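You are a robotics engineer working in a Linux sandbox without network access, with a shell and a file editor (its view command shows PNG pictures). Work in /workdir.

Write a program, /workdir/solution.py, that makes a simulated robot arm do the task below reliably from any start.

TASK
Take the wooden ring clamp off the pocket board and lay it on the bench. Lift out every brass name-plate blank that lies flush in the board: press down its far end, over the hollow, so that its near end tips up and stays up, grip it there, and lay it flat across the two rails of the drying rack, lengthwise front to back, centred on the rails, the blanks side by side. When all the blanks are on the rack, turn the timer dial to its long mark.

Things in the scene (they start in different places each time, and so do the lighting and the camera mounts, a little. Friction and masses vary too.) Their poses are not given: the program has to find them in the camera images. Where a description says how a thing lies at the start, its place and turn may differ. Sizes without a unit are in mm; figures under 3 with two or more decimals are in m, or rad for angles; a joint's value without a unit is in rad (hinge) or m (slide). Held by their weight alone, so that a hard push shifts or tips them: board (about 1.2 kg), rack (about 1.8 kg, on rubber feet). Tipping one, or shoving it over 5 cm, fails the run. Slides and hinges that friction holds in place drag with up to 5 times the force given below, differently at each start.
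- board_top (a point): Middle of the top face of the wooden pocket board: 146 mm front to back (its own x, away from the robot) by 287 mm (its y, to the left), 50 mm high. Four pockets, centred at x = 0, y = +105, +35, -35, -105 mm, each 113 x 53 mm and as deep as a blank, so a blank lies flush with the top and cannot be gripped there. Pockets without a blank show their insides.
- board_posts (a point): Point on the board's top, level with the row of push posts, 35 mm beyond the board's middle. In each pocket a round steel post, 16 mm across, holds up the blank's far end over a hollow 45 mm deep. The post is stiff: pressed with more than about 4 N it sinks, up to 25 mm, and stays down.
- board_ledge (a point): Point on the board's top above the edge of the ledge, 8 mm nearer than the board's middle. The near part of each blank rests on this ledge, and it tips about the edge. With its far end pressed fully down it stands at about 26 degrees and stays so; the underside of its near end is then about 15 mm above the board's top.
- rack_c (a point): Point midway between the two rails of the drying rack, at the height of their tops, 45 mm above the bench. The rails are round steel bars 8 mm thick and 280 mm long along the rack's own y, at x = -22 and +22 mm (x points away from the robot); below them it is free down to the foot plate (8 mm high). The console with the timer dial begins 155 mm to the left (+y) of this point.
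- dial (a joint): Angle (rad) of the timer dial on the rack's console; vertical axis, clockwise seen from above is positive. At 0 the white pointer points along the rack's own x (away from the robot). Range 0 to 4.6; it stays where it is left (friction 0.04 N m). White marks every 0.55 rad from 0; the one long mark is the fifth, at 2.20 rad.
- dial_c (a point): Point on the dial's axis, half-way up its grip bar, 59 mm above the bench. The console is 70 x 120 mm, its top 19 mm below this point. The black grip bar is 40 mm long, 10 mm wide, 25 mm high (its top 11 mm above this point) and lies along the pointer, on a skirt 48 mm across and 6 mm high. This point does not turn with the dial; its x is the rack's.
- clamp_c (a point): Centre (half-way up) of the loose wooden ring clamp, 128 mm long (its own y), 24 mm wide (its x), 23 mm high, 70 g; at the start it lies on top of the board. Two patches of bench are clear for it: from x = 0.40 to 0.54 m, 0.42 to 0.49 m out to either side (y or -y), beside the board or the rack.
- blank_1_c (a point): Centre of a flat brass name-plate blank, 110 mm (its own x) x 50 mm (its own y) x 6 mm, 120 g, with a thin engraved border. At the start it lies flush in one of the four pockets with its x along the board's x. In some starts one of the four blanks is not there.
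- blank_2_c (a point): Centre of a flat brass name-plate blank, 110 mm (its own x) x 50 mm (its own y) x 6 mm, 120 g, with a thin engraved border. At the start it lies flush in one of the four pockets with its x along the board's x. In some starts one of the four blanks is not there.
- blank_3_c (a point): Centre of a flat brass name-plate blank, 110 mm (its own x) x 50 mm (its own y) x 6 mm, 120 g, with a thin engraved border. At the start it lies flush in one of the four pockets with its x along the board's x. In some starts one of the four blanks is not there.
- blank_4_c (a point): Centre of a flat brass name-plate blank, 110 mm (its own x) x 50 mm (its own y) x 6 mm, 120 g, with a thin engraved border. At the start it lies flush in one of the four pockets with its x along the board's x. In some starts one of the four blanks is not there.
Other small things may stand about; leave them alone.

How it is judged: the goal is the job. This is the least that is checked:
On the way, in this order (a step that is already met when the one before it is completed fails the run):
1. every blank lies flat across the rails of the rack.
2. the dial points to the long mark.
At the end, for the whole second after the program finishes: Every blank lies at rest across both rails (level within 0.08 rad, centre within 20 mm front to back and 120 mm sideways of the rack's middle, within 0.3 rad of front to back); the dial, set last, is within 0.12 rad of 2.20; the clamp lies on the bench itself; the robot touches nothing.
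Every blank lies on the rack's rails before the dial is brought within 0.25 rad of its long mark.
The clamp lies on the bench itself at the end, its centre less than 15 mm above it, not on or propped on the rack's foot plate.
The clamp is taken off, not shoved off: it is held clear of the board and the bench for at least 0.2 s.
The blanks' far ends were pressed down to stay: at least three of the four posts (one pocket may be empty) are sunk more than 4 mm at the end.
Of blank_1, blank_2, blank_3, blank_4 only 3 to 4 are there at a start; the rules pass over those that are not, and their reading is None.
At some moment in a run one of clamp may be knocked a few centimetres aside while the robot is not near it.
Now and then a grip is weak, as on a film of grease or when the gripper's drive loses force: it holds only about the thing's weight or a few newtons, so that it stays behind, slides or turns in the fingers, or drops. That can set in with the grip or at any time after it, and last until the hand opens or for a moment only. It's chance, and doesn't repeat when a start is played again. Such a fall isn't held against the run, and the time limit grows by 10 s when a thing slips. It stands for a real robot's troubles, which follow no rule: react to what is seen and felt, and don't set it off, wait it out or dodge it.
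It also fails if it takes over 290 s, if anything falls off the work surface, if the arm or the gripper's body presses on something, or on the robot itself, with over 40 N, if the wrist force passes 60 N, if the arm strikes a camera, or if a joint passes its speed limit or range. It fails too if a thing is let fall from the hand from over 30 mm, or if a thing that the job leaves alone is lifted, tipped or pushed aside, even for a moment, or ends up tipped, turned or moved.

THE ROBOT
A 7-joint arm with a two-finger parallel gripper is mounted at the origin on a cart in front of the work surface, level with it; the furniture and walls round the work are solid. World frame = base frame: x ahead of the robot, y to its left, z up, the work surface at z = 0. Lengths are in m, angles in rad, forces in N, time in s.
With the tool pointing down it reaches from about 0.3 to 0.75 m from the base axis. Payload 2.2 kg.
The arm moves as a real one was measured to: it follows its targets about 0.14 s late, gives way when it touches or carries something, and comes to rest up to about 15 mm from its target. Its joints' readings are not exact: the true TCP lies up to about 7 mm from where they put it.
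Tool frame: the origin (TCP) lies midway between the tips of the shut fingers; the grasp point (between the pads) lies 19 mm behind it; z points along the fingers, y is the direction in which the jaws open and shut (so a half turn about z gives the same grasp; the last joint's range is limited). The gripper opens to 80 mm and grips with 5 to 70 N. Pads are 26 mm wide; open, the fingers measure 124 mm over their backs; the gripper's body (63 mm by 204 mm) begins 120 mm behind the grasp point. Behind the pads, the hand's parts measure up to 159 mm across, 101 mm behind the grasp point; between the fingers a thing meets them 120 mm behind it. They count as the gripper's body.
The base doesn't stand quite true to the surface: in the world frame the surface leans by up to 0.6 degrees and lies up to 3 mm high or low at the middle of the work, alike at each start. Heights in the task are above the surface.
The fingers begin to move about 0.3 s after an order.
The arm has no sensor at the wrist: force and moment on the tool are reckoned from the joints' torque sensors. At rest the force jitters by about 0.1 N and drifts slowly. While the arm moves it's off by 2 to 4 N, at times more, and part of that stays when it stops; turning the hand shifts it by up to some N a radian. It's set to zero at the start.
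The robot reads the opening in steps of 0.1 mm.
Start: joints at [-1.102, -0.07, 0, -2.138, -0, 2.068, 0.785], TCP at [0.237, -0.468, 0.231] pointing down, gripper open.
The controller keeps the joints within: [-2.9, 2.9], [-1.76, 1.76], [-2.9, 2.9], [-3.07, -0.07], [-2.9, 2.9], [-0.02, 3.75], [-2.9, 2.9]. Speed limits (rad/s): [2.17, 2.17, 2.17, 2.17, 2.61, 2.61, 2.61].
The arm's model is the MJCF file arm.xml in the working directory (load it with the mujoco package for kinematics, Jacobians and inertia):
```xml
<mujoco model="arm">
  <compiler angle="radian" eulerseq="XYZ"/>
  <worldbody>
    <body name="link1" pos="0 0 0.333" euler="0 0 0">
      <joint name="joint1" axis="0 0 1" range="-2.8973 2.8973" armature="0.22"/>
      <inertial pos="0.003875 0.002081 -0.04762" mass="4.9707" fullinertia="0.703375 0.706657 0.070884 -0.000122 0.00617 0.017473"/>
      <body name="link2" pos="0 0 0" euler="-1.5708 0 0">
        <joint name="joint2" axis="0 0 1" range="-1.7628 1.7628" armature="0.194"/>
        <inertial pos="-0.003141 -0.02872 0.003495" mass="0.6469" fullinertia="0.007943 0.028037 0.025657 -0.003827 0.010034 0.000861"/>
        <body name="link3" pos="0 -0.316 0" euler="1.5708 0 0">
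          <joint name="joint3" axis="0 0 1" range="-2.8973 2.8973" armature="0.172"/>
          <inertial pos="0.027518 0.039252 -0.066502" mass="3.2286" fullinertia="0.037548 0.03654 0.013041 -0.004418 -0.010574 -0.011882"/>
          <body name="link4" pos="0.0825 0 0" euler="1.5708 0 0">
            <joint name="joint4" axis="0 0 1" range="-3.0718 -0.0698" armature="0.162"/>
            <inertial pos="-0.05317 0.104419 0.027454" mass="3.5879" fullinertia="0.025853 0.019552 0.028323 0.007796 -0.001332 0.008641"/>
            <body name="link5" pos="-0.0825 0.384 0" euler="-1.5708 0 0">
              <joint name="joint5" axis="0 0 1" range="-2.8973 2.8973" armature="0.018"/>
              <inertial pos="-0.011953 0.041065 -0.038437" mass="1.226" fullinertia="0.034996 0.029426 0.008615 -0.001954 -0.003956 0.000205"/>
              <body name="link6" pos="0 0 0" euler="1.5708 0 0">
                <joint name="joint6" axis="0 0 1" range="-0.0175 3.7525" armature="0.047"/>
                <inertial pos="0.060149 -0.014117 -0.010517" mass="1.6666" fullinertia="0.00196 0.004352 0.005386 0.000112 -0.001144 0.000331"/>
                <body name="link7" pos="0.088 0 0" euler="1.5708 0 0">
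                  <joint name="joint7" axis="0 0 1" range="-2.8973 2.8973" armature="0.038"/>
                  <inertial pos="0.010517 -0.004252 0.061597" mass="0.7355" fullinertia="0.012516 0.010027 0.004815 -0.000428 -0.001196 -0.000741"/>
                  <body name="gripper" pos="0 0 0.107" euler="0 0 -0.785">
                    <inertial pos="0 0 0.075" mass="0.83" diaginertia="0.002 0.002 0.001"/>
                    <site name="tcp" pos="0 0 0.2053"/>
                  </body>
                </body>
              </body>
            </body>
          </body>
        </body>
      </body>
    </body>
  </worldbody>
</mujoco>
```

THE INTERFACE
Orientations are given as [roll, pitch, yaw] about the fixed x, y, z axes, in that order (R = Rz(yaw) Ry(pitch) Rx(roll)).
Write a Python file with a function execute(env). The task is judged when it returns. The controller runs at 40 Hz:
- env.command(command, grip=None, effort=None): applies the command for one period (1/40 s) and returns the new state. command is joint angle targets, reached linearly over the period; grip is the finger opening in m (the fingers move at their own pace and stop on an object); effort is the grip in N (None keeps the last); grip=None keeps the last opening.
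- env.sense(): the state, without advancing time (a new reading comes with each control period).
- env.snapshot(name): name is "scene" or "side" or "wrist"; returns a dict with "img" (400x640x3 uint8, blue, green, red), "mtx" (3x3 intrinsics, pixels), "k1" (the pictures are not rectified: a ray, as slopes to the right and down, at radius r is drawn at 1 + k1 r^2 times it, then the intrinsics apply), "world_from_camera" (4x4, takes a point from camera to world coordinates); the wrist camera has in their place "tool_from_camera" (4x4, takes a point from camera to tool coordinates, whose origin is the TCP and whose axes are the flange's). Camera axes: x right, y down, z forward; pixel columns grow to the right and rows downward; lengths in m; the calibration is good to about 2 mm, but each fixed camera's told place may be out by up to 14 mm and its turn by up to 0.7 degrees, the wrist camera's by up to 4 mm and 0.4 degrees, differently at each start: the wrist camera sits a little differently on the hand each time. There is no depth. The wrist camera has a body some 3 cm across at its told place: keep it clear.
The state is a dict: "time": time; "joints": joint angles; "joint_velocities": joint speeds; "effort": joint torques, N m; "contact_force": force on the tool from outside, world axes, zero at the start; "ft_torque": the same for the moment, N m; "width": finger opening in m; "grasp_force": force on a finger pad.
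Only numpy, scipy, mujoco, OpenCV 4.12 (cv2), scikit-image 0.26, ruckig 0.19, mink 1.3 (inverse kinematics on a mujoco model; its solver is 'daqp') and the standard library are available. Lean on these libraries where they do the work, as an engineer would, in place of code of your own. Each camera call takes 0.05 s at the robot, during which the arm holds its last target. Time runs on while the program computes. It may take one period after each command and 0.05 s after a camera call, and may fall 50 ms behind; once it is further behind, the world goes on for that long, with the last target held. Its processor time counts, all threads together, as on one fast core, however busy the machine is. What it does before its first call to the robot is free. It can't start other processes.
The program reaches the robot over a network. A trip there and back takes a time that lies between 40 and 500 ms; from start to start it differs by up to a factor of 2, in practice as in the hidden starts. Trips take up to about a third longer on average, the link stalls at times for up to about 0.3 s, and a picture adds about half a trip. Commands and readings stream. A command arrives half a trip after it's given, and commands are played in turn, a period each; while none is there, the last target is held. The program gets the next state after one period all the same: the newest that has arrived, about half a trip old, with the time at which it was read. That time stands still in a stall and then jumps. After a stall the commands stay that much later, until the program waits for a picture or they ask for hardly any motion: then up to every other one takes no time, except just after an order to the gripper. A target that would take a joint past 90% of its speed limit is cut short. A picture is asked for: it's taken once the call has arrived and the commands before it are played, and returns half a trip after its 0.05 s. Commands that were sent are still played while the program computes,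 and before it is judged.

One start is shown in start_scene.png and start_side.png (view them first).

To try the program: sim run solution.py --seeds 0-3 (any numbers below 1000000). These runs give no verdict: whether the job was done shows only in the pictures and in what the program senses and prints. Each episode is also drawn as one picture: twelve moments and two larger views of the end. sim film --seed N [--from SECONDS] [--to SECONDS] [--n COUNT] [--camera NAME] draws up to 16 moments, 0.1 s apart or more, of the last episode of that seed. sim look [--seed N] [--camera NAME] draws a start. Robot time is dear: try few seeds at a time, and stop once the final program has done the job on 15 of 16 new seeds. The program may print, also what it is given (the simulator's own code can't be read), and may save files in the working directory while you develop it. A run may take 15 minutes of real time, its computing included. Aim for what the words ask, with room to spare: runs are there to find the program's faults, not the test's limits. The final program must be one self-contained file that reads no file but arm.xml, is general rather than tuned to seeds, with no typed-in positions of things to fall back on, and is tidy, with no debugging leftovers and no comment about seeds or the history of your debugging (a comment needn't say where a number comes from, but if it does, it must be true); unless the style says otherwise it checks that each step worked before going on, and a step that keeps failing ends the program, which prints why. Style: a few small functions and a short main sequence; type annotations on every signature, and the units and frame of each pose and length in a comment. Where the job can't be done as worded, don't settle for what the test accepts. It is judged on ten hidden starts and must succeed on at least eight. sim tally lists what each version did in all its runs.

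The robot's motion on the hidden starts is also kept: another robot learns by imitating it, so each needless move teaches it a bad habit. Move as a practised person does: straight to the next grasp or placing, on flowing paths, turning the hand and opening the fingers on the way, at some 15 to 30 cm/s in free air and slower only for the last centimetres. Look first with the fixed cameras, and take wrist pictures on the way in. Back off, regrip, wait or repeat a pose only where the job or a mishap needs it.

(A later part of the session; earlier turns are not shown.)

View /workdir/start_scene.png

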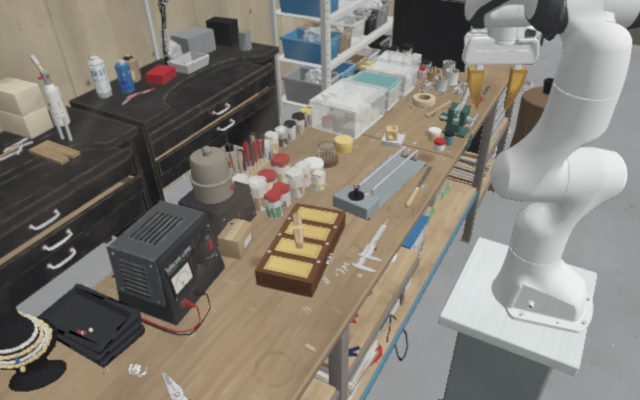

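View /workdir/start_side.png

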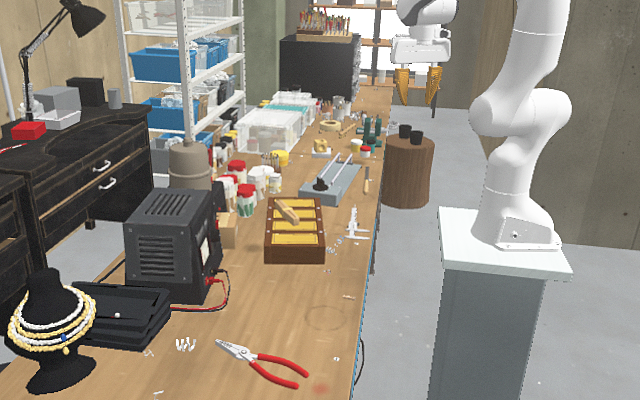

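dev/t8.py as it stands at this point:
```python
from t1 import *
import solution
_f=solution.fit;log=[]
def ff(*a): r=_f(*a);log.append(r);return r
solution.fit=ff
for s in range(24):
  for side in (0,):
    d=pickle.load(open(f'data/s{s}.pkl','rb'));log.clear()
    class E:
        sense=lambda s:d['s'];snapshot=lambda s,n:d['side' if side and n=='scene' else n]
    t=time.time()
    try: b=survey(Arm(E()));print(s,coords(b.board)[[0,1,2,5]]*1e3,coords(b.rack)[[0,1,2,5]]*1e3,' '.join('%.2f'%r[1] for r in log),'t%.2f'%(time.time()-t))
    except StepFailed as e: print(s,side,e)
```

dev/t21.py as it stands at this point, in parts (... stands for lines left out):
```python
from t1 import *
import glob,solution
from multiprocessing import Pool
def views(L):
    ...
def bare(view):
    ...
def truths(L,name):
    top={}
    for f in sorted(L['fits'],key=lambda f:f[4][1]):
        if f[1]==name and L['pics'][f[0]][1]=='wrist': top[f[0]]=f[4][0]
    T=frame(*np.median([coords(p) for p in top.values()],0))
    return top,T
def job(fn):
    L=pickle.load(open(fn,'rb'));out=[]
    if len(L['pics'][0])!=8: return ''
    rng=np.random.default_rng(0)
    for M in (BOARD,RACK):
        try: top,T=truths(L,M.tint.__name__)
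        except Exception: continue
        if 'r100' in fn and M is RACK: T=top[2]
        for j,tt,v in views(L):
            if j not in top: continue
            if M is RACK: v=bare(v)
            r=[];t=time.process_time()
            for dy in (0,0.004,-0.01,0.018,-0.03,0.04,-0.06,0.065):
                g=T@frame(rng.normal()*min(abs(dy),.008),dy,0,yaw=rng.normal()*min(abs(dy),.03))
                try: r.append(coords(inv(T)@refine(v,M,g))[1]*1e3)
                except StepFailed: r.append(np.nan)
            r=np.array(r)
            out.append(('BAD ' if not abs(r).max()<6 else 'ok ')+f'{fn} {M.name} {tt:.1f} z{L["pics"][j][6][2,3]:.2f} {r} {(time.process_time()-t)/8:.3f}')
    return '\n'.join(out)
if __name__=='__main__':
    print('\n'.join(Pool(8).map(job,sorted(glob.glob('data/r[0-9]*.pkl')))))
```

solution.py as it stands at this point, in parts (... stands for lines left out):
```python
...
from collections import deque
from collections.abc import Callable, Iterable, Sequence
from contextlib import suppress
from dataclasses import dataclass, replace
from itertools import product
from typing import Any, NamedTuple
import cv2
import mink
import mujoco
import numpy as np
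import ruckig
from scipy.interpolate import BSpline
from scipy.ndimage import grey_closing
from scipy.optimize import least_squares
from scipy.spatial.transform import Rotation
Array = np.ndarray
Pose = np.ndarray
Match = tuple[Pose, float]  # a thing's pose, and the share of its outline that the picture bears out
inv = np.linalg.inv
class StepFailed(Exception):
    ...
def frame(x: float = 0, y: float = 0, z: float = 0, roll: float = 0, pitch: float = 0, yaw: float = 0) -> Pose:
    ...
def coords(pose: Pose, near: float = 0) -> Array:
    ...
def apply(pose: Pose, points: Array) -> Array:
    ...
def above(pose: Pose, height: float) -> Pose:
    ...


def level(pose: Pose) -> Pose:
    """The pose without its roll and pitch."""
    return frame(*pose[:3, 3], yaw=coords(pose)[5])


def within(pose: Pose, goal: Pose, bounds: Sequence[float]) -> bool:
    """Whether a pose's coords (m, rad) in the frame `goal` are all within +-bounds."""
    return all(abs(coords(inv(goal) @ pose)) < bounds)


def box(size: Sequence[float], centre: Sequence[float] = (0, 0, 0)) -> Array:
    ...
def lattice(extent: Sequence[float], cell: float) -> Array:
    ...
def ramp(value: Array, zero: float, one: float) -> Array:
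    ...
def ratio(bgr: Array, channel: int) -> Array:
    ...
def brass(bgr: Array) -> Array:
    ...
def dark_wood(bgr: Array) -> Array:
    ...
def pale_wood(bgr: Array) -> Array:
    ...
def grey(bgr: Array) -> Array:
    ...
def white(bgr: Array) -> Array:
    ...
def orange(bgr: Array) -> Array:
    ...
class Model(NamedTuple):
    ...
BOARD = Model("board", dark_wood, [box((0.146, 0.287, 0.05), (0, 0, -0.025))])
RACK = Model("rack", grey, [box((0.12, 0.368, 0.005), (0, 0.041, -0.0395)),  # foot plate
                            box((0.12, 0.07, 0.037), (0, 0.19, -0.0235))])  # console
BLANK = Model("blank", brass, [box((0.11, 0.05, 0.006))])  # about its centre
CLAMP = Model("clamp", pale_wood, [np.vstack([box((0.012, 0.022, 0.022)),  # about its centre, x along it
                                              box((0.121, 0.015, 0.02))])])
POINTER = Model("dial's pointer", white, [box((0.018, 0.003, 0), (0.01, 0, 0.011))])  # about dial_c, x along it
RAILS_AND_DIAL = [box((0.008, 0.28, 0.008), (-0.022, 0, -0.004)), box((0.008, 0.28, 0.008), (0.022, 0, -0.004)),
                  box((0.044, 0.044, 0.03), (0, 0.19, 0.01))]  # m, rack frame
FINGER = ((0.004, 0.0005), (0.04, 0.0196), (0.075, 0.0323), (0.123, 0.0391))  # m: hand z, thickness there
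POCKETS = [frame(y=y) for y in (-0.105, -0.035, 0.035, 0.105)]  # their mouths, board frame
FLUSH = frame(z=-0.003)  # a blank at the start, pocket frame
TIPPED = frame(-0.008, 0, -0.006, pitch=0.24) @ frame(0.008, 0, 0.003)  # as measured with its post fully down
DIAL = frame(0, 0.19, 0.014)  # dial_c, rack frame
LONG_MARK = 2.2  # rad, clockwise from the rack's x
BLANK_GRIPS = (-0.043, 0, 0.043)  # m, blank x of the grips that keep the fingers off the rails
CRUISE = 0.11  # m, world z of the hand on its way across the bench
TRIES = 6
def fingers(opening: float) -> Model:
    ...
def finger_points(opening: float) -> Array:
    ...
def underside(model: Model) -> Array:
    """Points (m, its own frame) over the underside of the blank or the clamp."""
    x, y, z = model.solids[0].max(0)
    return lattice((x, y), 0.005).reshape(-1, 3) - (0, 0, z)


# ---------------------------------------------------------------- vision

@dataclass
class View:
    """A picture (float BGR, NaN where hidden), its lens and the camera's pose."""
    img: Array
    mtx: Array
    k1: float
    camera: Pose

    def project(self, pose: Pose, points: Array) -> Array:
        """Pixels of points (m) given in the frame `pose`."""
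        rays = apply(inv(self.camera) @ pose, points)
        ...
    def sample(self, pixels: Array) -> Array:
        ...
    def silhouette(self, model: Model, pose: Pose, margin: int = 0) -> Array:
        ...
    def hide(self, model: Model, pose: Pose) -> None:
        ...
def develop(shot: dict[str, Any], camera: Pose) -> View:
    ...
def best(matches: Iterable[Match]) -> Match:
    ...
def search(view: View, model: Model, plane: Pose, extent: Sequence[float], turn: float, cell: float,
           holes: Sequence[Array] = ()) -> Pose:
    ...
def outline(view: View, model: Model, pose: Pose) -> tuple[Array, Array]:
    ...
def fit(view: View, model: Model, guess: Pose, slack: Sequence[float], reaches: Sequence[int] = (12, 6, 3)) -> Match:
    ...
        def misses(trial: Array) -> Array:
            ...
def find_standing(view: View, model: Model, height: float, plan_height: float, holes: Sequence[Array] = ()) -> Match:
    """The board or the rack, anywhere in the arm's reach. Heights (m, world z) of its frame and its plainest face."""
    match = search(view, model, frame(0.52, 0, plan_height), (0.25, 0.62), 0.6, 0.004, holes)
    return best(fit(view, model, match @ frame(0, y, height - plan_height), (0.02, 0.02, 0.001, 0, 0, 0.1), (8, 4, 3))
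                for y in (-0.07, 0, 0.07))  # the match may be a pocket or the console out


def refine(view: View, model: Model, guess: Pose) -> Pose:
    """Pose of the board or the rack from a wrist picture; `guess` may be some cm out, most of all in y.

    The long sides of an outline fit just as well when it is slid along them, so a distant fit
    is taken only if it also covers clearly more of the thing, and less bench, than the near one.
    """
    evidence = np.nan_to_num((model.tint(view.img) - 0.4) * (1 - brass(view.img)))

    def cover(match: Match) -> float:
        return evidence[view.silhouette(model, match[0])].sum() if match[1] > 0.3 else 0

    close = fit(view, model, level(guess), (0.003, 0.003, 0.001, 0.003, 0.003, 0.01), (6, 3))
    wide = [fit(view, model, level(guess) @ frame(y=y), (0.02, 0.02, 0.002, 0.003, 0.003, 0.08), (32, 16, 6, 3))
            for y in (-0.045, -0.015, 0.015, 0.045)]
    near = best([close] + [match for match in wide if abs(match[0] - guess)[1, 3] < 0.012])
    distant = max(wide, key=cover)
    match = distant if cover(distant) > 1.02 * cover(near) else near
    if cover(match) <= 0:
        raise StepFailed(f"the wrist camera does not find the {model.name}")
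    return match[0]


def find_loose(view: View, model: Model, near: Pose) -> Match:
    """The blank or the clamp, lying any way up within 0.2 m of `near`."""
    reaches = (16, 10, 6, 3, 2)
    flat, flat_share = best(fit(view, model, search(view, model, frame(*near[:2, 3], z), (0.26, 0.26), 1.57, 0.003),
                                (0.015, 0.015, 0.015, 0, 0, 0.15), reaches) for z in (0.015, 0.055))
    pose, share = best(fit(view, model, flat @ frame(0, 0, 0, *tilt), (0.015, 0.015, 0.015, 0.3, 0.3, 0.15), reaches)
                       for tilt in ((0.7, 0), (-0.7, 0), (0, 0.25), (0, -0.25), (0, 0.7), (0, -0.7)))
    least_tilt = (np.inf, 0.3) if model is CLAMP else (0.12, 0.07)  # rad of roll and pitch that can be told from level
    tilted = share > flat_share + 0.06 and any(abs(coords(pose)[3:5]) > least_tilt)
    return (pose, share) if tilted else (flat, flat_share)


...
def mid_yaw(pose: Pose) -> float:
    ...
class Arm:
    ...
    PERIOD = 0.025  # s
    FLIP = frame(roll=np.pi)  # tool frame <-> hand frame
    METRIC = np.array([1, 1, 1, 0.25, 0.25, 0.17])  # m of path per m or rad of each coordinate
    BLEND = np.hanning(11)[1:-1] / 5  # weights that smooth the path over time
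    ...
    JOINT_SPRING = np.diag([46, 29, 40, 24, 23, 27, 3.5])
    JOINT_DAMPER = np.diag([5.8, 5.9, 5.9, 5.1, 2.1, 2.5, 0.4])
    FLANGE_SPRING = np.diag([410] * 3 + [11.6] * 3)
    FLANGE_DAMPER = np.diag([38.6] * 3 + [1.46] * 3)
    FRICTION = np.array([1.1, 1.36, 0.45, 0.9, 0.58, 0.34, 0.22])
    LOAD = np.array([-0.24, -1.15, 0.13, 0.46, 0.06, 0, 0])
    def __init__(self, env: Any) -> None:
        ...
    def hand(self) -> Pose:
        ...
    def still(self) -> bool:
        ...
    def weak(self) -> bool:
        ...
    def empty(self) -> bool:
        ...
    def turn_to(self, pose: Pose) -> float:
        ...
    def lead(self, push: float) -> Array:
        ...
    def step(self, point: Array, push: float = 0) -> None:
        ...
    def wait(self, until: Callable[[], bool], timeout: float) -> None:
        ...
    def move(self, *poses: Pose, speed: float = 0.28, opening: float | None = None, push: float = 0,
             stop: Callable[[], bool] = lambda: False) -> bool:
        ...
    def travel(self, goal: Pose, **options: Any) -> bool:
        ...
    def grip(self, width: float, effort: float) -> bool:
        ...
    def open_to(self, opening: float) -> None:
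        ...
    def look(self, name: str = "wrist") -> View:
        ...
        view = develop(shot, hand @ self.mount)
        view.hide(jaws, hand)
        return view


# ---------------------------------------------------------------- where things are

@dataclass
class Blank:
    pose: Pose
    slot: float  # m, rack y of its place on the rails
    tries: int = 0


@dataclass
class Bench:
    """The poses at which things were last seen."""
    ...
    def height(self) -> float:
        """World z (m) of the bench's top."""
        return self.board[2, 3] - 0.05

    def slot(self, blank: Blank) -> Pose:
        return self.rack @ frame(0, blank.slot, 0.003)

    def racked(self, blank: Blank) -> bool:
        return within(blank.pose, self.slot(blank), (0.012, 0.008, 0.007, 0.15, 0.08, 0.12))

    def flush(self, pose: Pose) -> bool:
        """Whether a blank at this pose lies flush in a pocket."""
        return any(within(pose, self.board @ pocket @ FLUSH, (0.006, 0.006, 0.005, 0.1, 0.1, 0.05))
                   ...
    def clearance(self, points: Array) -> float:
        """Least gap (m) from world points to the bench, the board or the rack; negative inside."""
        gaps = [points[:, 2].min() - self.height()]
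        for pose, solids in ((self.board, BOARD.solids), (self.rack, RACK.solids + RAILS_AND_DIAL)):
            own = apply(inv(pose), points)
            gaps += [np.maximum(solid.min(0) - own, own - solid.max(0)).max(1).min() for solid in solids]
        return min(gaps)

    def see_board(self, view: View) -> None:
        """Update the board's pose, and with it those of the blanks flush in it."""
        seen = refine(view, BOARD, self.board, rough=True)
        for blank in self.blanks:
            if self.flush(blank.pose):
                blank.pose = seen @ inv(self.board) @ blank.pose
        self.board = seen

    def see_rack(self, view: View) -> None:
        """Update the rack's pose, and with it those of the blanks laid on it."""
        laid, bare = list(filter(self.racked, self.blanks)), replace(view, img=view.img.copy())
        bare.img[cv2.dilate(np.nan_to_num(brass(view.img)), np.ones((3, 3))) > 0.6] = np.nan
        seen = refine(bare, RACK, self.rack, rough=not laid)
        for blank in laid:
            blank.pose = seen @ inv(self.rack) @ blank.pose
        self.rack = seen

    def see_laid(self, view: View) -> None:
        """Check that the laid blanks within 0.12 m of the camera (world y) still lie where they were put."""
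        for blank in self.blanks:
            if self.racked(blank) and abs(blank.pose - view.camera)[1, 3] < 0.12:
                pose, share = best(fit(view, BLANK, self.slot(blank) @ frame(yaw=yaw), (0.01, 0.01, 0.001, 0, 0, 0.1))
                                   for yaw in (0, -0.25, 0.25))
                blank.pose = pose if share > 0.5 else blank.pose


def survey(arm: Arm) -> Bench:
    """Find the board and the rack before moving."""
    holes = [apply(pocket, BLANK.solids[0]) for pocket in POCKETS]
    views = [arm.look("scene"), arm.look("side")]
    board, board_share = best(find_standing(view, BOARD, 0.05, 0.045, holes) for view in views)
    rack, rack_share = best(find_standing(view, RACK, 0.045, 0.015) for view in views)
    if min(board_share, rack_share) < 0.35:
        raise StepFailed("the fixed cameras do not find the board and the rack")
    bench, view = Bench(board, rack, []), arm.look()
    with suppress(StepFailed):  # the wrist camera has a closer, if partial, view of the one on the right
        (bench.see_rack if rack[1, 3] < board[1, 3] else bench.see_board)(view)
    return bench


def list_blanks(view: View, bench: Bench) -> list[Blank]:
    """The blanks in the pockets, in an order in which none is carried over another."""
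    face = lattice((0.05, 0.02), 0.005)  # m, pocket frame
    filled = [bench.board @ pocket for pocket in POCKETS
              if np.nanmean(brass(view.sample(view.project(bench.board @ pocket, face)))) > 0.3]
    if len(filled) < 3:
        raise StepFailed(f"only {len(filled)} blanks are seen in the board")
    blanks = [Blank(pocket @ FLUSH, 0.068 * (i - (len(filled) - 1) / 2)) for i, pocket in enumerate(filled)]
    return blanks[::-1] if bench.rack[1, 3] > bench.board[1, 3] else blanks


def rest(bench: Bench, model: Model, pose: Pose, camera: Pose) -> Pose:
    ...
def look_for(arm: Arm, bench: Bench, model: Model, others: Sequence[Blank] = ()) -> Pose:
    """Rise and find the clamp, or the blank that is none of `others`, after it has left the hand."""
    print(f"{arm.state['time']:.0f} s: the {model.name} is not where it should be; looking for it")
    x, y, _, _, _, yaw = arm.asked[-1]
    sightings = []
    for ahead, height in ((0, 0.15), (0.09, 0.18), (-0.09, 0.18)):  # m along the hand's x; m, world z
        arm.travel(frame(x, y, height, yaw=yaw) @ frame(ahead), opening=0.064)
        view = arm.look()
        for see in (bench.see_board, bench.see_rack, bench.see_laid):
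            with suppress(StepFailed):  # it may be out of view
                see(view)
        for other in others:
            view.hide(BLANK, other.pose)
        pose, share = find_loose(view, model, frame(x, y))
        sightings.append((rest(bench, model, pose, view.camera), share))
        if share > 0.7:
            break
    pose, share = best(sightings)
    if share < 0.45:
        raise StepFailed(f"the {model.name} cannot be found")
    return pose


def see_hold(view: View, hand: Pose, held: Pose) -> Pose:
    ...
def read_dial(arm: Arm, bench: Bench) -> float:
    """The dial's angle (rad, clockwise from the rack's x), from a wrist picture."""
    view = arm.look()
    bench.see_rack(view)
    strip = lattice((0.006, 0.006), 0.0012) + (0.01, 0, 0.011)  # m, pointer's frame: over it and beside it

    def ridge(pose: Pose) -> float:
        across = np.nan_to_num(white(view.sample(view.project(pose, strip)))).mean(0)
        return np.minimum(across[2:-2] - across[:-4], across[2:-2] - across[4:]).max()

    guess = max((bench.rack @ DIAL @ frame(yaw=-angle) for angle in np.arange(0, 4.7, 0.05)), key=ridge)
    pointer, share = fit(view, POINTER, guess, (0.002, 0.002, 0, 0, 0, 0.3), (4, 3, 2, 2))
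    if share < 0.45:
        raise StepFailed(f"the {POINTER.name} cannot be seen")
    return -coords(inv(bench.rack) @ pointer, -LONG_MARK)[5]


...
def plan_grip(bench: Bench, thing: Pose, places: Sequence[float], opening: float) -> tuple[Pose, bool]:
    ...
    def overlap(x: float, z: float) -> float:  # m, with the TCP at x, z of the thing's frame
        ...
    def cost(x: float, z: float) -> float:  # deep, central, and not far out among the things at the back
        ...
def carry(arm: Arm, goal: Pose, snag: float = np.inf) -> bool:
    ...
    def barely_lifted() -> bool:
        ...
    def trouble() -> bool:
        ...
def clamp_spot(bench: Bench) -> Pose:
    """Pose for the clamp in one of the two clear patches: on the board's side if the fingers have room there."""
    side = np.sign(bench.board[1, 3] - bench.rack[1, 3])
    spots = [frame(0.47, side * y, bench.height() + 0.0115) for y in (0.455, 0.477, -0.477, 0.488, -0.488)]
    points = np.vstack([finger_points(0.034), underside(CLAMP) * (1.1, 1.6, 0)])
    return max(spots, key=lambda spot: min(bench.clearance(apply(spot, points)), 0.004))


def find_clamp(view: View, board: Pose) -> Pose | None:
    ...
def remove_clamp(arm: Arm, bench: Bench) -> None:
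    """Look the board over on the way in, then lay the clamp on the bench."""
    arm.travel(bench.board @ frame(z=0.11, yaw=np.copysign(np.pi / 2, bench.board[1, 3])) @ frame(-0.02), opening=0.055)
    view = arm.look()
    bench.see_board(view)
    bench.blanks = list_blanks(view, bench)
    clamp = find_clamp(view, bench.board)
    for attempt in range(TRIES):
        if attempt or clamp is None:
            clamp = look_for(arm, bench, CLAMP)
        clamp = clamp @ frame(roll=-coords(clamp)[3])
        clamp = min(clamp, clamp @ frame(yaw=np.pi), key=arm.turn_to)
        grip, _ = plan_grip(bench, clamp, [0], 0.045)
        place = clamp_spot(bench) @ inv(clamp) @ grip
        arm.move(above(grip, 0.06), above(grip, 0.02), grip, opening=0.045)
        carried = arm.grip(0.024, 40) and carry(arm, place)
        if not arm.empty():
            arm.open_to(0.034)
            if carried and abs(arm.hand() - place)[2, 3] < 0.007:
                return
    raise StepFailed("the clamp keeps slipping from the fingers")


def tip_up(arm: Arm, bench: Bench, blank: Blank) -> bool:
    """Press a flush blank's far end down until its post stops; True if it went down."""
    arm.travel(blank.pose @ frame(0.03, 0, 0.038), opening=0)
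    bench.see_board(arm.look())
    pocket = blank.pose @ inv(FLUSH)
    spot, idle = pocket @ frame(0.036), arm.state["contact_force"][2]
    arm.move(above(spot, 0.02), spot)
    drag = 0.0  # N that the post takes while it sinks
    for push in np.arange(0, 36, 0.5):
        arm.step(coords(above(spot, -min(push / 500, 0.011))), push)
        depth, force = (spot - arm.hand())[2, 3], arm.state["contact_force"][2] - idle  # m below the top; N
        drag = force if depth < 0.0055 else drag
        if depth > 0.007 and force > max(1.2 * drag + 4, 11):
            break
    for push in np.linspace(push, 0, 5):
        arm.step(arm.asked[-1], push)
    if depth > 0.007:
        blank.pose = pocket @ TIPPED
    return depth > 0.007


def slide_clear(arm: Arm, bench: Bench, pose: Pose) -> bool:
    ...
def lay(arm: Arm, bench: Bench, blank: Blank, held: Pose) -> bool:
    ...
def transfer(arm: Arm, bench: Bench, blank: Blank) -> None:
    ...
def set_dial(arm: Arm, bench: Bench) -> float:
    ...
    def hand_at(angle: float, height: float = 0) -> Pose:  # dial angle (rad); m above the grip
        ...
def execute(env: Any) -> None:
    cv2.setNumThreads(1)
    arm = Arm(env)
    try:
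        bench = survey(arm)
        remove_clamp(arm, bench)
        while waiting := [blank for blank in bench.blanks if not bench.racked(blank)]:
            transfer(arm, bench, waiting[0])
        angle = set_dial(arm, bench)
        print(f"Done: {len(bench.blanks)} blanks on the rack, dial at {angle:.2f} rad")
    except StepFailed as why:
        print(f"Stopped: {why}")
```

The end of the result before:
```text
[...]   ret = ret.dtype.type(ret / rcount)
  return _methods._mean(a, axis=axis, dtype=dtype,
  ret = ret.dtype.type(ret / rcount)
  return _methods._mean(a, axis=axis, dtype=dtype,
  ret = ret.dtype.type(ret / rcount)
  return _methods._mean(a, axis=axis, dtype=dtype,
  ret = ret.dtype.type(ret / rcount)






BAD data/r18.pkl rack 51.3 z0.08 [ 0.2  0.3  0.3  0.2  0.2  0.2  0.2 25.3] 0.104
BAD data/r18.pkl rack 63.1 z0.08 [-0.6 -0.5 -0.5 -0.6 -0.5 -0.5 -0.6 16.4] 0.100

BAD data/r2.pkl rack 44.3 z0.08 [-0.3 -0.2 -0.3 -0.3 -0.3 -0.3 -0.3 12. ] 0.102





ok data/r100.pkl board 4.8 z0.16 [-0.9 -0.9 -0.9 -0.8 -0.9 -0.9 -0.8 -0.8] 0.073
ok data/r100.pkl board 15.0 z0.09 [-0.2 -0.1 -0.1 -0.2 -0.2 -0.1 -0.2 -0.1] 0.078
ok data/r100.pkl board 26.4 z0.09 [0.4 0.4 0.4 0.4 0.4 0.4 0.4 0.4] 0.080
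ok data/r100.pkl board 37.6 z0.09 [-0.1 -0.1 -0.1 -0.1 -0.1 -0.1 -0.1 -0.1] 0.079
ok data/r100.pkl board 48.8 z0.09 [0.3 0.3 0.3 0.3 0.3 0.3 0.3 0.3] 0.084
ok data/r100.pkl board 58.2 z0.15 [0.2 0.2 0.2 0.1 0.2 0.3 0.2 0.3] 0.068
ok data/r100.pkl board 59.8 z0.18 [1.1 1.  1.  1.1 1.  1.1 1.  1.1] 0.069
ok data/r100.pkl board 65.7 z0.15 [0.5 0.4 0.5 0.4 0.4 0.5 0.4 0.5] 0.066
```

```bash
cd /workdir && python - <<'P'
import pickle,glob,sys
sys.path[:0]=['.','dev']
for fn in sorted(glob.glob('data/[rde][0-9]*.pkl')):
    L=pickle.load(open(fn,'rb'));print(fn,len(L['pics']),len(L['pics'][0]),{f[1] for f in L['fits']})
P
```

```text
data/d10.pkl 22 8 {'walnut', 'brass', 'pale_wood', 'orange', 'grey_paint', 'white'}
data/d12.pkl 10 8 {'walnut', 'brass', 'pale_wood', 'orange', 'grey_paint'}
data/d9.pkl 29 8 {'walnut', 'brass', 'pale_wood', 'orange', 'grey_paint', 'white'}
data/e12.pkl 22 8 {'walnut', 'brass', 'pale_wood', 'orange', 'grey_paint', 'white'}
data/e18.pkl 18 8 {'walnut', 'brass', 'pale_wood', 'orange', 'grey_paint', 'white'}
data/e2.pkl 17 8 {'walnut', 'brass', 'pale_wood', 'orange', 'grey_paint', 'white'}
data/r0.pkl 16 8 {'walnut', 'brass', 'pale_wood', 'orange', 'grey_paint', 'white'}
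data/r1.pkl 16 8 {'walnut', 'brass', 'pale_wood', 'orange', 'grey_paint', 'white'}
data/r10.pkl 22 8 {'walnut', 'brass', 'pale_wood', 'orange', 'grey_paint', 'white'}
data/r100.pkl 28 8 {'brass', 'pale_wood', 'grey', 'dark_wood', 'orange'}
data/r12.pkl 22 8 {'walnut', 'brass', 'pale_wood', 'orange', 'grey_paint', 'white'}
data/r13.pkl 16 8 {'walnut', 'brass', 'pale_wood', 'orange', 'grey_paint', 'white'}
data/r15.pkl 13 8 {'walnut', 'brass', 'pale_wood', 'orange', 'grey_paint', 'white'}
data/r18.pkl 19 8 {'brass', 'pale_wood', 'grey', 'dark_wood', 'orange', 'white'}
data/r19.pkl 17 8 {'walnut', 'brass', 'pale_wood', 'orange', 'grey_paint', 'white'}
data/r2.pkl 15 8 {'brass', 'pale_wood', 'grey', 'dark_wood', 'orange', 'white'}
data/r3.pkl 17 8 {'brass', 'pale_wood', 'grey', 'dark_wood', 'orange', 'white'}
data/r4.pkl 16 8 {'walnut', 'brass', 'pale_wood', 'orange', 'grey_paint', 'white'}
data/r5.pkl 14 8 {'walnut', 'brass', 'pale_wood', 'orange', 'grey_paint', 'white'}
data/r6.pkl 13 8 {'walnut', 'brass', 'pale_wood', 'orange', 'grey_paint', 'white'}
data/r7.pkl 16 8 {'walnut', 'brass', 'pale_wood', 'orange', 'grey_paint', 'white'}
data/r9.pkl 29 8 {'walnut', 'brass', 'pale_wood', 'orange', 'grey_paint', 'white'}
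```

```bash
cd /workdir && python - <<'P'
s=open('solution.py').read()
def between(a,b,new):
    global s
    i=s.index(a);j=s.index(b,i);s=s[:i]+new+s[j:]
def rep(a,b):
    global s
    assert s.count(a)==1,a
    s=s.replace(a,b)
rep('''@dataclass
class Blank:
    pose: Pose
    slot: float  # m, rack y of its place on the rails
''','''@dataclass(eq=False)
class Blank:
    pose: Pose
''')
between('    def slot(','    def racked(','''    def onward(self) -> int:
        """The direction from the board to the rack along world y: +1 or -1."""
        return 1 if self.rack[1, 3] > self.board[1, 3] else -1

    def slot(self, blank: Blank) -> Pose:
        """A blank's place on the rails. The first goes farthest, so that none is carried over another."""
        rank = (len(self.blanks) - 1) / 2 - self.blanks.index(blank)
        return self.rack @ frame(0, 0.068 * rank * self.onward(), 0.003)

''')
between('    def see_board(','    def see_laid(','''    def see_board(self, view: View) -> None:
        """Update the board's pose, and with it those of the blanks flush in it."""
        seen = refine(view, BOARD, self.board)
        for blank in self.blanks:
            if self.flush(blank.pose):
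                blank.pose = min((seen @ pocket @ FLUSH for pocket in POCKETS), key=lambda p: aside(p, blank.pose))
        self.board = seen

    def see_pockets(self, view: View) -> bool:
        """List the blanks in the board that are not yet known, nearest the rack first; True if there are any."""
        face, known = lattice((0.05, 0.02), 0.005), len(self.blanks)  # m, pocket frame
        for pocket in self.board @ POCKETS[::-self.onward()]:
            filled = np.nan_to_num(brass(view.sample(view.project(pocket, face))), nan=0.25).mean() > 0.3
            if filled and all(aside(pocket, blank.pose) > 0.035 for blank in self.blanks):
                self.blanks.append(Blank(pocket @ FLUSH))
        return len(self.blanks) > known

    def see_rack(self, view: View) -> None:
        """Update the rack's pose and, unless it was far out, those of the blanks laid on it."""
        bare = replace(view, img=view.img.copy())
        bare.img[cv2.dilate(np.nan_to_num(brass(view.img)), np.ones((3, 3))) > 0.6] = np.nan
        seen = refine(bare, RACK, self.rack)
        for blank in self.blanks:
            if self.racked(blank) and aside(seen, self.rack) < 0.012:
                blank.pose = seen @ inv(self.rack) @ blank.pose
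        self.rack = seen

''')
between('def list_blanks(','def rest(','')
rep('''    bench.blanks = list_blanks(view, bench)
''','''    bench.see_pockets(view)
''')
rep('''def within(''','''def aside(pose: Pose, other: Pose) -> float:
    """Distance (m) between two poses along world y."""
    return abs(pose - other)[1, 3]


def within(''')
rep('abs(match[0] - guess)[1, 3] < 0.012','aside(match[0], guess) < 0.012')
rep('abs(blank.pose - view.camera)[1, 3] < 0.12','aside(blank.pose, view.camera) < 0.12')
rep('''    side = np.sign(bench.board[1, 3] - bench.rack[1, 3])
    spots = [frame(0.47, side * y,''','''    spots = [frame(0.47, -bench.onward() * y,''')
rep('''    bench.see_board(arm.look())
    pocket =''','''    view = arm.look()
    bench.see_board(view)
    if bench.see_pockets(view):  # one was missed before: the slots on the rack have changed
        return False
    pocket =''')
rep('''        angle = set_dial(arm, bench)
''','''        if len(bench.blanks) < 3:
            raise StepFailed(f"only {len(bench.blanks)} blanks were found")
        angle = set_dial(arm, bench)
''')
open('solution.py','w').write(s)
t=open('dev/t21.py').read()
t=t.replace("f[1]==name and","{'walnut':'dark_wood','grey_paint':'grey'}.get(f[1],f[1])==name and")
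t=t.replace("            r=np.array(r)\n","""            r=np.array(r)
            try:
                p=refine(v,M,T);ex=' share %.2f'%fit(v,M,p,[.001]*6,(3,))[1]
                if M is BOARD: ex+=' fill '+' '.join('%.2f'%np.nan_to_num(brass(v.sample(v.project(p@k, lattice((0.05, 0.02), 0.005)))), nan=0.25).mean() for k in POCKETS)
            except StepFailed: ex=''
""").replace("/8:.3f}')","/8:.3f}'+ex)")
open('dev/t21.py','w').write(t)
P
python dev/t21.py > dev/t21.log 2>&1; grep -c ^ok dev/t21.log; grep -v ^ok dev/t21.log; grep board dev/t21.log | grep -E 'z0.(09|16)' | sed 's/\[.*\]//' ; grep rack dev/t21.log | sed 's/\[.*\]//' | sort -k8 | head
```

```text
192
BAD data/r10.pkl rack 62.6 z0.08 [ 0.9  0.9  0.9  0.9  0.9  0.9  0.9 25.4] 0.130 share 0.51
BAD data/r10.pkl rack 72.9 z0.08 [ 0.5  0.5  0.5  0.5  0.5  0.5  0.5 17.1] 0.121 share 0.46
BAD data/r12.pkl rack 64.8 z0.08 [nan nan nan nan nan nan nan nan] 0.137
BAD data/r18.pkl rack 51.3 z0.08 [ 0.2  0.3  0.3  0.2  0.2  0.2  0.2 25.3] 0.139 share 0.51
BAD data/r18.pkl rack 63.1 z0.08 [-0.6 -0.5 -0.5 -0.6 -0.5 -0.5 -0.6 16.4] 0.130 share 0.44
BAD data/r19.pkl rack 56.1 z0.09 [nan nan nan nan nan nan nan nan] 0.134
BAD data/r2.pkl rack 44.3 z0.08 [-0.3 -0.2 -0.3 -0.3 -0.3 -0.3 -0.3 12. ] 0.145 share 0.48
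BAD data/r4.pkl rack 38.7 z0.09 [ 1.   1.1  1.   0.9  0.9  0.8  0.9 26.1] 0.135 share 0.49
BAD data/r4.pkl rack 49.7 z0.09 [ 1.7  1.5  1.5  1.5  1.7  1.7  1.7 18.1] 0.142 share 0.42
BAD data/r7.pkl rack 46.9 z0.09 [nan nan nan nan nan nan nan nan] 0.126
BAD data/r9.pkl rack 75.8 z0.08 [nan nan nan nan nan nan nan nan] 0.126
ok data/r0.pkl board 38.5 z0.09  0.097 share 0.74 fill 0.00 0.00 0.69 0.51
ok data/r10.pkl board 4.4 z0.16  0.092 share 0.91 fill 0.82 0.69 0.75 0.79
ok data/r10.pkl board 11.2 z0.09  0.103 share 0.86 fill 0.37 0.69 0.88 0.89
ok data/r10.pkl board 33.9 z0.09  0.114 share 0.87 fill 0.05 0.38 0.67 0.82
ok data/r10.pkl board 56.8 z0.09  0.094 share 0.88 fill 0.00 0.05 0.39 0.69
ok data/r10.pkl board 67.1 z0.09  0.099 share 0.84 fill 0.00 0.00 0.05 0.38
ok data/r100.pkl board 4.8 z0.16  0.095 share 0.88 fill 0.82 0.74 0.72 0.82
ok data/r100.pkl board 15.0 z0.09  0.103 share 0.84 fill 0.37 0.67 0.87 0.92
ok data/r100.pkl board 26.4 z0.09  0.112 share 0.85 fill 0.05 0.39 0.65 0.85
ok data/r100.pkl board 37.6 z0.09  0.107 share 0.87 fill 0.00 0.05 0.38 0.70
ok data/r100.pkl board 48.8 z0.09  0.115 share 0.86 fill 0.00 0.00 0.05 0.38
ok data/r12.pkl board 2.5 z0.16  0.099 share 0.89 fill 0.75 0.61 0.60 0.78
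ok data/r12.pkl board 9.5 z0.09  0.110 share 0.83 fill 0.85 0.76 0.66 0.34
ok data/r12.pkl board 24.0 z0.09  0.112 share 0.90 fill 0.75 0.69 0.38 0.08
ok data/r12.pkl board 47.6 z0.09  0.121 share 0.86 fill 0.71 0.37 0.07 0.00
ok data/r12.pkl board 58.5 z0.09  0.115 share 0.87 fill 0.35 0.08 0.00 0.00
ok data/r13.pkl board 2.7 z0.16  0.088 share 0.89 fill 0.76 0.81 0.63 0.64
ok data/r13.pkl board 10.7 z0.09  0.105 share 0.83 fill 0.88 0.80 0.67 0.36
ok data/r13.pkl board 20.1 z0.09  0.108 share 0.85 fill 0.79 0.71 0.40 0.07
ok data/r13.pkl board 30.1 z0.09  0.101 share 0.81 fill 0.71 0.36 0.07 0.00
ok data/r13.pkl board 39.6 z0.09  0.099 share 0.83 fill 0.38 0.07 0.00 0.00
ok data/r15.pkl board 4.5 z0.16  0.092 share 0.85 fill 0.67 0.08 0.71 0.76
ok data/r15.pkl board 14.8 z0.09  0.105 share 0.87 fill 0.35 0.08 0.86 0.86
ok data/r15.pkl board 24.9 z0.09  0.112 share 0.87 fill 0.00 0.05 0.36 0.65
ok data/r15.pkl board 35.5 z0.09  0.101 share 0.84 fill 0.00 0.00 0.05 0.37
ok data/r18.pkl board 5.6 z0.16  0.092 share 0.89 fill 0.84 0.77 0.68 0.72
ok data/r18.pkl board 15.9 z0.09  0.105 share 0.82 fill 0.37 0.64 0.81 0.86
ok data/r18.pkl board 27.5 z0.09  0.107 share 0.82 fill 0.05 0.38 0.65 0.77
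ok data/r18.pkl board 44.5 z0.09  0.098 share 0.85 fill 0.01 0.07 0.34 0.67
ok data/r18.pkl board 56.3 z0.09  0.101 share 0.82 fill 0.01 0.02 0.07 0.37
ok data/r19.pkl board 2.5 z0.16  0.092 share 0.91 fill 0.77 0.65 0.68 0.76
ok data/r19.pkl board 12.6 z0.09  0.105 share 0.83 fill 0.82 0.75 0.71 0.38
ok data/r19.pkl board 23.6 z0.09  0.108 share 0.84 fill 0.77 0.79 0.42 0.08
ok data/r19.pkl board 38.5 z0.09  0.119 share 0.84 fill 0.70 0.38 0.08 0.00
ok data/r19.pkl board 49.7 z0.09  0.119 share 0.86 fill 0.37 0.07 0.00 0.00
ok data/r2.pkl board 4.9 z0.16  0.095 share 0.88 fill 0.73 0.13 0.78 0.79
ok data/r2.pkl board 11.9 z0.09  0.107 share 0.80 fill 0.36 0.07 0.85 0.89
ok data/r2.pkl board 24.0 z0.09  0.102 share 0.86 fill 0.01 0.06 0.37 0.70
ok data/r2.pkl board 36.6 z0.09  0.109 share 0.83 fill 0.02 0.02 0.08 0.36
ok data/r3.pkl board 2.9 z0.16  0.097 share 0.92 fill 0.67 0.67 0.02 0.81
ok data/r3.pkl board 10.1 z0.09  0.099 share 0.84 fill 0.82 0.76 0.05 0.37
ok data/r3.pkl board 29.0 z0.09  0.111 share 0.86 fill 0.71 0.37 0.08 0.00
ok data/r3.pkl board 40.1 z0.09  0.115 share 0.86 fill 0.37 0.07 0.00 0.00
ok data/r4.pkl board 4.0 z0.16  0.093 share 0.90 fill 0.79 0.71 0.70 0.80
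ok data/r4.pkl board 11.8 z0.09  0.102 share 0.84 fill 0.37 0.62 0.84 0.88
ok data/r4.pkl board 22.5 z0.09  0.108 share 0.82 fill 0.06 0.36 0.64 0.83
ok data/r4.pkl board 32.7 z0.09  0.105 share 0.85 fill 0.00 0.06 0.36 0.68
ok data/r4.pkl board 43.3 z0.09  0.110 share 0.84 fill 0.00 0.00 0.06 0.37
ok data/r5.pkl board 2.5 z0.16  0.102 share 0.88 fill 0.77 0.81 0.09 0.69
ok data/r5.pkl board 13.3 z0.09  0.114 share 0.80 fill 0.84 0.76 0.06 0.36
ok data/r5.pkl board 23.9 z0.09  0.109 share 0.84 fill 0.70 0.37 0.09 0.00
ok data/r5.pkl board 35.0 z0.09  0.106 share 0.86 fill 0.36 0.08 0.00 0.00
ok data/r6.pkl board 4.3 z0.16  0.098 share 0.86 fill 0.64 0.07 0.74 0.73
ok data/r6.pkl board 11.5 z0.09  0.109 share 0.85 fill 0.35 0.08 0.79 0.85
ok data/r6.pkl board 22.3 z0.09  0.110 share 0.87 fill 0.00 0.06 0.35 0.67
ok data/r6.pkl board 32.6 z0.09  0.105 share 0.81 fill 0.00 0.00 0.06 0.34
ok data/r7.pkl board 2.7 z0.16  0.099 share 0.87 fill 0.82 0.63 0.66 0.70
ok data/r7.pkl board 10.0 z0.09  0.112 share 0.85 fill 0.88 0.82 0.70 0.36
ok data/r7.pkl board 20.7 z0.09  0.113 share 0.87 fill 0.79 0.73 0.38 0.09
ok data/r7.pkl board 30.6 z0.09  0.102 share 0.87 fill 0.74 0.38 0.08 0.00
ok data/r7.pkl board 40.4 z0.09  0.103 share 0.86 fill 0.38 0.07 0.00 0.00
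ok data/r9.pkl board 2.8 z0.16  0.101 share 0.88 fill 0.77 0.78 0.68 0.61
ok data/r9.pkl board 10.3 z0.09  0.112 share 0.83 fill 0.85 0.76 0.66 0.35
ok data/r9.pkl board 28.5 z0.09  0.110 share 0.90 fill 0.79 0.72 0.39 0.08
ok data/r9.pkl board 59.4 z0.09  0.100 share 0.87 fill 0.71 0.36 0.08 0.00
ok data/r9.pkl board 70.1 z0.09  0.094 share 0.86 fill 0.36 0.08 0.00 0.00
BAD data/r12.pkl rack 64.8 z0.08  0.137
BAD data/r19.pkl rack 56.1 z0.09  0.134
BAD data/r7.pkl rack 46.9 z0.09  0.126
BAD data/r9.pkl rack 75.8 z0.08  0.126
ok data/r19.pkl rack 28.9 z0.15  0.098 share 0.32
ok data/r13.pkl rack 45.3 z0.09  0.141 share 0.33
ok data/r13.pkl rack 46.5 z0.13  0.145 share 0.41
BAD data/r4.pkl rack 49.7 z0.09  0.142 share 0.42
ok data/r3.pkl rack 46.6 z0.08  0.153 share 0.43
BAD data/r18.pkl rack 63.1 z0.08  0.130 share 0.44
```

```bash
cd /workdir && python - <<'P'
s=open('solution.py').read()
def between(a,b,new):
    global s
    i=s.index(a);j=s.index(b,i);s=s[:i]+new+s[j:]
def rep(a,b):
    global s
    assert s.count(a)==1,a
    s=s.replace(a,b)
rep(", nan=0.25)",")")
between('def refine(','def find_loose(','''def refine(view: View, model: Model, guess: Pose) -> Match:
    """The board or the rack in a wrist picture; `guess` may be some cm out, most of all in y.

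    The long sides of an outline fit just as well when it is slid along them, so a distant fit
    is taken only if it also covers clearly more of the thing, and less bench, than the near one.
    """
    evidence = np.nan_to_num((model.tint(view.img) - 0.4) * (1 - brass(view.img)))

    def cover(match: Match) -> float:
        return evidence[view.silhouette(model, match[0])].sum()

    fits = [fit(view, model, level(guess), (0.003, 0.003, 0.001, 0.003, 0.003, 0.01), (6, 3))]
    fits += [fit(view, model, level(guess) @ frame(y=y), (0.02, 0.02, 0.002, 0.003, 0.003, 0.08), (32, 16, 6, 3))
             for y in (-0.045, -0.015, 0.015, 0.045)]
    matches = [(guess, 0.0)] + [match for match in fits if match[1] > 0.35]
    near = best(match for match in matches if aside(match[0], guess) < 0.012)
    fullest = max(matches, key=cover)
    return fullest if cover(fullest) > 1.02 * cover(near) else near


''')
rep('''        seen = refine(view, BOARD, self.board)
''','''        seen, share = refine(view, BOARD, self.board)
        if not share:
            raise StepFailed("the wrist camera does not find the board")
''')
between('        bare = replace(','        self.rack = seen','''        laid, bare = list(filter(self.racked, self.blanks)), replace(view, img=view.img.copy())
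        bare.img[cv2.dilate(np.nan_to_num(brass(view.img)), np.ones((3, 3))) > 0.6] = np.nan
        seen, share = refine(bare, RACK, self.rack)
        if not share and not laid:  # laid blanks can hide most of it
            raise StepFailed("the wrist camera does not find the rack")
        if aside(seen, self.rack) < 0.012:
            for blank in laid:
                blank.pose = seen @ inv(self.rack) @ blank.pose
''')
rep('''    return fullest if cover(fullest) >''','''    return fullest if fullest[1] and cover(fullest) >''')
open('solution.py','w').write(s)
t=open('dev/t21.py').read()
t=t.replace("refine(v,M,g))[1]","refine(v,M,g)[0])[1]").replace("p=refine(v,M,T);ex=' share %.2f'%fit(v,M,p,[.001]*6,(3,))[1]",
"p,q=refine(v,M,T);ev=np.nan_to_num((M.tint(v.img)-.4)*(1-brass(v.img)));c=lambda p:ev[v.silhouette(M,p)].sum();ex=' share %.2f ratio %.3f d %s'%(q,max(c(p@frame(y=y)) for y in (-.07,-.05,-.03,-.015,.015,.03,.05,.07))/c(p),coords(inv(T)@p)*1e3)").replace(", nan=0.25","").replace("-0.06,0.065","-0.055,0.055")
open('dev/t21.py','w').write(t)
P
python dev/t21.py > dev/t21.log 2>&1; grep -c ^ok dev/t21.log; grep -v ^ok dev/t21.log; echo; grep -E 'ratio (1|0.9[7-9])' dev/t21.log; echo; python - <<'P'
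import re
for l in open('/workdir/dev/t21.log'):
    d=[float(x) for x in re.search(r' d \[(.*?)\]',l)[1].split()]
    if abs(d[0])>4 or abs(d[2])>3 or abs(d[5])>20 or max(map(abs,d[3:5]))>14: print(re.sub(r'\[.*?\]','',l,count=1),end='')
P
python dev/t8.py | cut -c1-75 > /tmp/new; cp solution.py /tmp/cur.py; mkdir -p /tmp/old; cp dev/v17.py /tmp/old/solution.py; cp arm.xml /tmp/old; ln -sfn /workdir/data /tmp/old/data; (cd /tmp/old; python /workdir/dev/t8.py | cut -c1-75 > /tmp/oldo); paste /tmp/new /tmp/oldo
```

```text
193
BAD data/r10.pkl rack 72.9 z0.08 [ 0.5  0.5  0.5  0.5  0.5  0.5  0.5 17.1] 0.118 share 0.45 ratio 0.894 d [ 0.1  0.5 -0.3  0.3 -0.3  1.9]
BAD data/r12.pkl rack 64.8 z0.08 [  0.   4. -10.  18. -30.  40. -55.  55.] 0.128 share 0.00 ratio 0.941 d [0. 0. 0. 0. 0. 0.]
BAD data/r13.pkl rack 45.3 z0.09 [ -0.   4. -10.  18. -30.  40. -55.  55.] 0.137 share 0.00 ratio 0.947 d [-0. -0. -0.  0.  0.  0.]
BAD data/r18.pkl rack 63.1 z0.08 [-0.6 -0.5 -0.5 -0.6 -0.5 -0.5 -0.6 16.4] 0.131 share 0.44 ratio 0.892 d [-0.2 -0.6  0.1 -0.5  0.   0.4]
BAD data/r19.pkl rack 28.9 z0.15 [  0.   4. -10.  18. -30.  40. -55.  55.] 0.093 share 0.00 ratio 0.643 d [ 0.  0. -0. -0.  0.  0.]
BAD data/r19.pkl rack 56.1 z0.09 [  0.   4. -10.  18. -30.  40. -55.  55.] 0.146 share 0.00 ratio 0.920 d [ 0.  0. -0. -0.  0.  0.]
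BAD data/r2.pkl rack 44.3 z0.08 [-0.3 -0.2 -0.3 -0.3 -0.3 -0.3 -0.3 55. ] 0.144 share 0.48 ratio 0.886 d [-0.6 -0.3  0.1  0.4 -2.  -0.2]
BAD data/r4.pkl rack 49.7 z0.09 [ 1.7  1.5  1.5  1.5  1.7  1.7  1.6 55. ] 0.140 share 0.41 ratio 0.901 d [ 0.   1.7 -1.9 -1.9  0.6  2.2]
BAD data/r7.pkl rack 46.9 z0.09 [  0.   4. -10.  18. -30.  40. -55.  55.] 0.122 share 0.00 ratio 0.922 d [ 0.  0.  0. -0.  0.  0.]
BAD data/r9.pkl rack 75.8 z0.08 [  0.   4. -10.  18. -30.  40. -55.  55.] 0.134 share 0.00 ratio 0.949 d [ 0.  0.  0. -0.  0.  0.]

ok data/r100.pkl rack 21.4 z0.09 [0.1 0.4 0.2 0.2 0.2 0.1 0.1 0.1] 0.135 share 0.59 ratio 0.971 d [-0.7  0.1 -1.6 -2.4  1.1 -7.7]
ok data/r18.pkl rack 22.5 z0.08 [ 0.7  0.7 -0.6 -0.6 -0.5 -0.7 -0.5  0.6] 0.131 share 0.63 ratio 0.971 d [ 0.7  0.7  0.7  1.   2.  -1.8]
ok data/r6.pkl rack 17.7 z0.09 [-1.  -1.  -1.  -0.9 -1.  -1.  -0.9 -0.9] 0.135 share 0.55 ratio 0.970 d [ 0.2 -1.   0.7 -1.6  1.6  0.5]

ok data/r0.pkl rack 52.3 z0.11  0.134 share 0.71 ratio 0.938 d [ 4.1  0.7 -3.3  1.7  1.3  6.6]
ok data/r100.pkl board 87.8 z0.18  0.097 share 0.91 ratio 0.931 d [-0.5  0.7 -3.6  0.1 -0.2 -1.7] fill 0.00 0.00 0.00 0.00
ok data/r100.pkl rack 44.2 z0.09  0.151 share 0.46 ratio 0.891 d [-1.6 -0.9 -3.3 -5.3 -2.9 -6.8]
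ok data/r100.pkl rack 59.8 z0.18  0.120 share 0.61 ratio 0.908 d [-2.2  0.3 -3.1 -1.   0.8 -9.3]
ok data/r100.pkl rack 65.7 z0.15  0.110 share 0.62 ratio 0.924 d [-2.1  0.3 -3.2 -2.6  0.4 -8.1]
ok data/r100.pkl rack 82.0 z0.15  0.107 share 0.59 ratio 0.902 d [-1.8  0.  -3.1 -2.7  0.7 -6.7]
ok data/r100.pkl rack 86.3 z0.15  0.116 share 0.68 ratio 0.896 d [-1.5 -0.  -3.2 -5.4  0.9 -6.4]
ok data/r12.pkl board 34.5 z0.15  0.076 share 0.58 ratio 0.727 d [ -4.2   2.8  -1.2   0.    6.1 -14. ] fill 0.00 0.00 0.00 0.00
ok data/r18.pkl rack 0.6 z0.23  0.097 share 0.69 ratio 0.952 d [ 4.7  2.6 -0.9 -3.1 -2.3  1.3]
0 [ 500.5  280.6   48.4 -176.1] [ 542.5 -153.6   46.5   51.3] 0.35 0.72 0.4	0 [ 500.5  280.6   48.4 -176.1] [ 542.5 -153.6   46.5   51.3] 0.35 0.72 0.4
1 [ 522.6 -304.4   50.4   50.9] [522.1 115.6  44.7 -22.1] 0.26 0.66 0.34 0.	1 [ 522.6 -304.4   50.4   50.9] [522.1 115.6  44.7 -22.1] 0.26 0.66 0.34 0.
2 [564.2 294.3  48.7  27.2] [ 471.1 -326.4   43.5 -111.9] 0.20 0.46 0.35 0.	2 [564.2 294.3  48.7  27.2] [ 471.1 -326.4   43.5 -111.9] 0.20 0.46 0.35 0.
3 [ 519.4 -283.7   50.3   39.2] [535.3 124.8  45.  -71.1] 0.80 0.41 0.35 0.	3 [ 519.4 -283.7   50.3   39.2] [535.3 124.8  45.  -71.1] 0.80 0.41 0.35 0.
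4 [542.7 126.8  49.5 -51.2] [ 506.7 -320.3   45.8  -80.2] 0.33 0.79 0.41 0.	4 [542.7 126.8  49.5 -51.2] [ 506.7 -320.3   45.8  -80.2] 0.33 0.79 0.41 0.
5 [ 536.6 -263.2   49.9   50.2] [531.2 191.6  45.2 -97.5] 0.84 0.45 0.35 0.	5 [ 536.6 -263.2   49.9   50.2] [531.2 191.6  45.2 -97.5] 0.84 0.45 0.35 0.
6 [541.9 177.8  49.8 -12.8] [ 532.3 -227.    46.6  -43.8] 0.38 0.89 0.50 0.	6 [541.9 177.8  49.8 -12.8] [ 532.5 -226.9   46.3  -44.2] 0.38 0.89 0.50 0.
7 [ 523.8 -172.4   49.2 -193.8] [549.5 186.9  45.   84. ] 0.34 0.72 0.43 0.	7 [ 523.8 -172.4   49.2 -193.8] [549.5 186.9  45.   84. ] 0.34 0.72 0.43 0.
8 [492.6 191.6  50.1 282.1] [ 507.5 -252.7   45.8  -33.6] 0.41 0.88 0.48 0.	8 [492.6 191.6  50.1 282.1] [ 507.4 -252.8   45.8  -33.4] 0.41 0.88 0.48 0.
9 [ 527.1 -146.6   48.7  107.5] [543.  271.1  44.9  99.9] 0.27 0.66 0.42 0.	9 [ 527.2 -146.5   48.6  107.1] [543.  271.1  44.9  99.9] 0.27 0.66 0.42 0.
10 [523.7 228.5  48.8 259.7] [ 533.9 -262.    44.8   82.3] 0.35 0.77 0.44 0	10 [523.7 228.5  48.8 259.7] [ 533.9 -262.    44.8   82.3] 0.35 0.77 0.44 0
11 [535.5  98.2  49.5 -67.3] [ 493.6 -307.4   43.9  -89.4] 0.32 0.74 0.44 0	11 [535.5  98.2  49.5 -67.3] [ 493.6 -307.4   43.9  -89.4] 0.32 0.74 0.44 0
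12 [ 535.1 -208.    50.2   72.6] [516.5 248.5  45.1 -89.2] 0.34 0.88 0.47 0	12 [ 535.1 -208.    50.2   72.6] [516.5 248.5  45.1 -89.2] 0.34 0.88 0.47 0
13 [ 513.3 -126.4   48.    20.7] [ 528.2  207.7   45.1 -119.6] 0.32 0.81 0.	13 [ 513.3 -126.4   48.    20.7] [ 528.2  207.7   45.1 -119.6] 0.32 0.81 0.
14 [ 521.5 -269.2   50.1 -119.7] [564.4  71.6  44.6  54. ] 0.26 0.66 0.38 0	14 [ 521.5 -269.2   50.1 -119.7] [564.4  71.6  44.6  54. ] 0.26 0.66 0.38 0
15 [519.2 336.3  48.4 286. ] [ 533.2 -127.9   46.6  -42.5] 0.29 0.58 0.38 0	15 [519.2 336.3  48.4 286. ] [ 533.2 -127.9   46.6  -42.5] 0.29 0.58 0.38 0
16 [ 517.3 -315.1   50.5  178.5] [510.  183.9  45.3  89.1] 0.29 0.61 0.35 0	16 [ 517.3 -315.1   50.5  178.5] [510.  183.9  45.3  89.1] 0.29 0.61 0.35 0
17 [508.6 198.7  50.5  82.4] [ 498.5 -206.2   46.4   23.4] 0.35 0.78 0.40 0	17 [508.6 198.7  50.5  82.4] [ 498.5 -206.2   46.4   23.4] 0.35 0.78 0.40 0
18 [547.5 317.2  48.7 -10.3] [ 523.8 -300.5   43.4  -89.2] 0.29 0.59 0.42 0	18 [547.5 317.2  48.7 -10.3] [ 523.9 -300.5   43.4  -88.9] 0.29 0.59 0.42 0
19 [ 529.  -309.9   50.9   91.8] [534.9 225.9  44.6  17.5] 0.30 0.76 0.40 0	19 [ 529.  -309.9   50.9   91.8] [534.9 225.9  44.6  17.5] 0.30 0.76 0.40 0
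20 [ 510.5 -142.2   49.5    4.3] [550.9 193.3  45.5 122.2] 0.38 0.87 0.46 0	20 [ 510.5 -142.2   49.5    4.3] [550.9 193.3  45.5 122.2] 0.38 0.87 0.46 0
21 [ 525.9  267.4   49.2 -153.8] [ 502.2 -130.8   44.4  -93.9] 0.43 0.84 0.	21 [ 525.9  267.4   49.2 -153.8] [ 502.2 -130.8   44.4  -93.9] 0.43 0.84 0.
22 [ 536.9 -248.2   49.3   79.5] [508.3 239.3  44.5  80. ] 0.29 0.74 0.40 0	22 [ 536.9 -248.2   49.3   79.5] [508.3 239.3  44.5  80. ] 0.29 0.74 0.40 0
23 [504.7 184.   48.8 286.4] [ 516.1 -319.4   42.9  -72.4] 0.37 0.77 0.47 0	23 [504.7 184.   48.8 286.4] [ 516.1 -319.4   42.9  -72.4] 0.37 0.77 0.47 0
```

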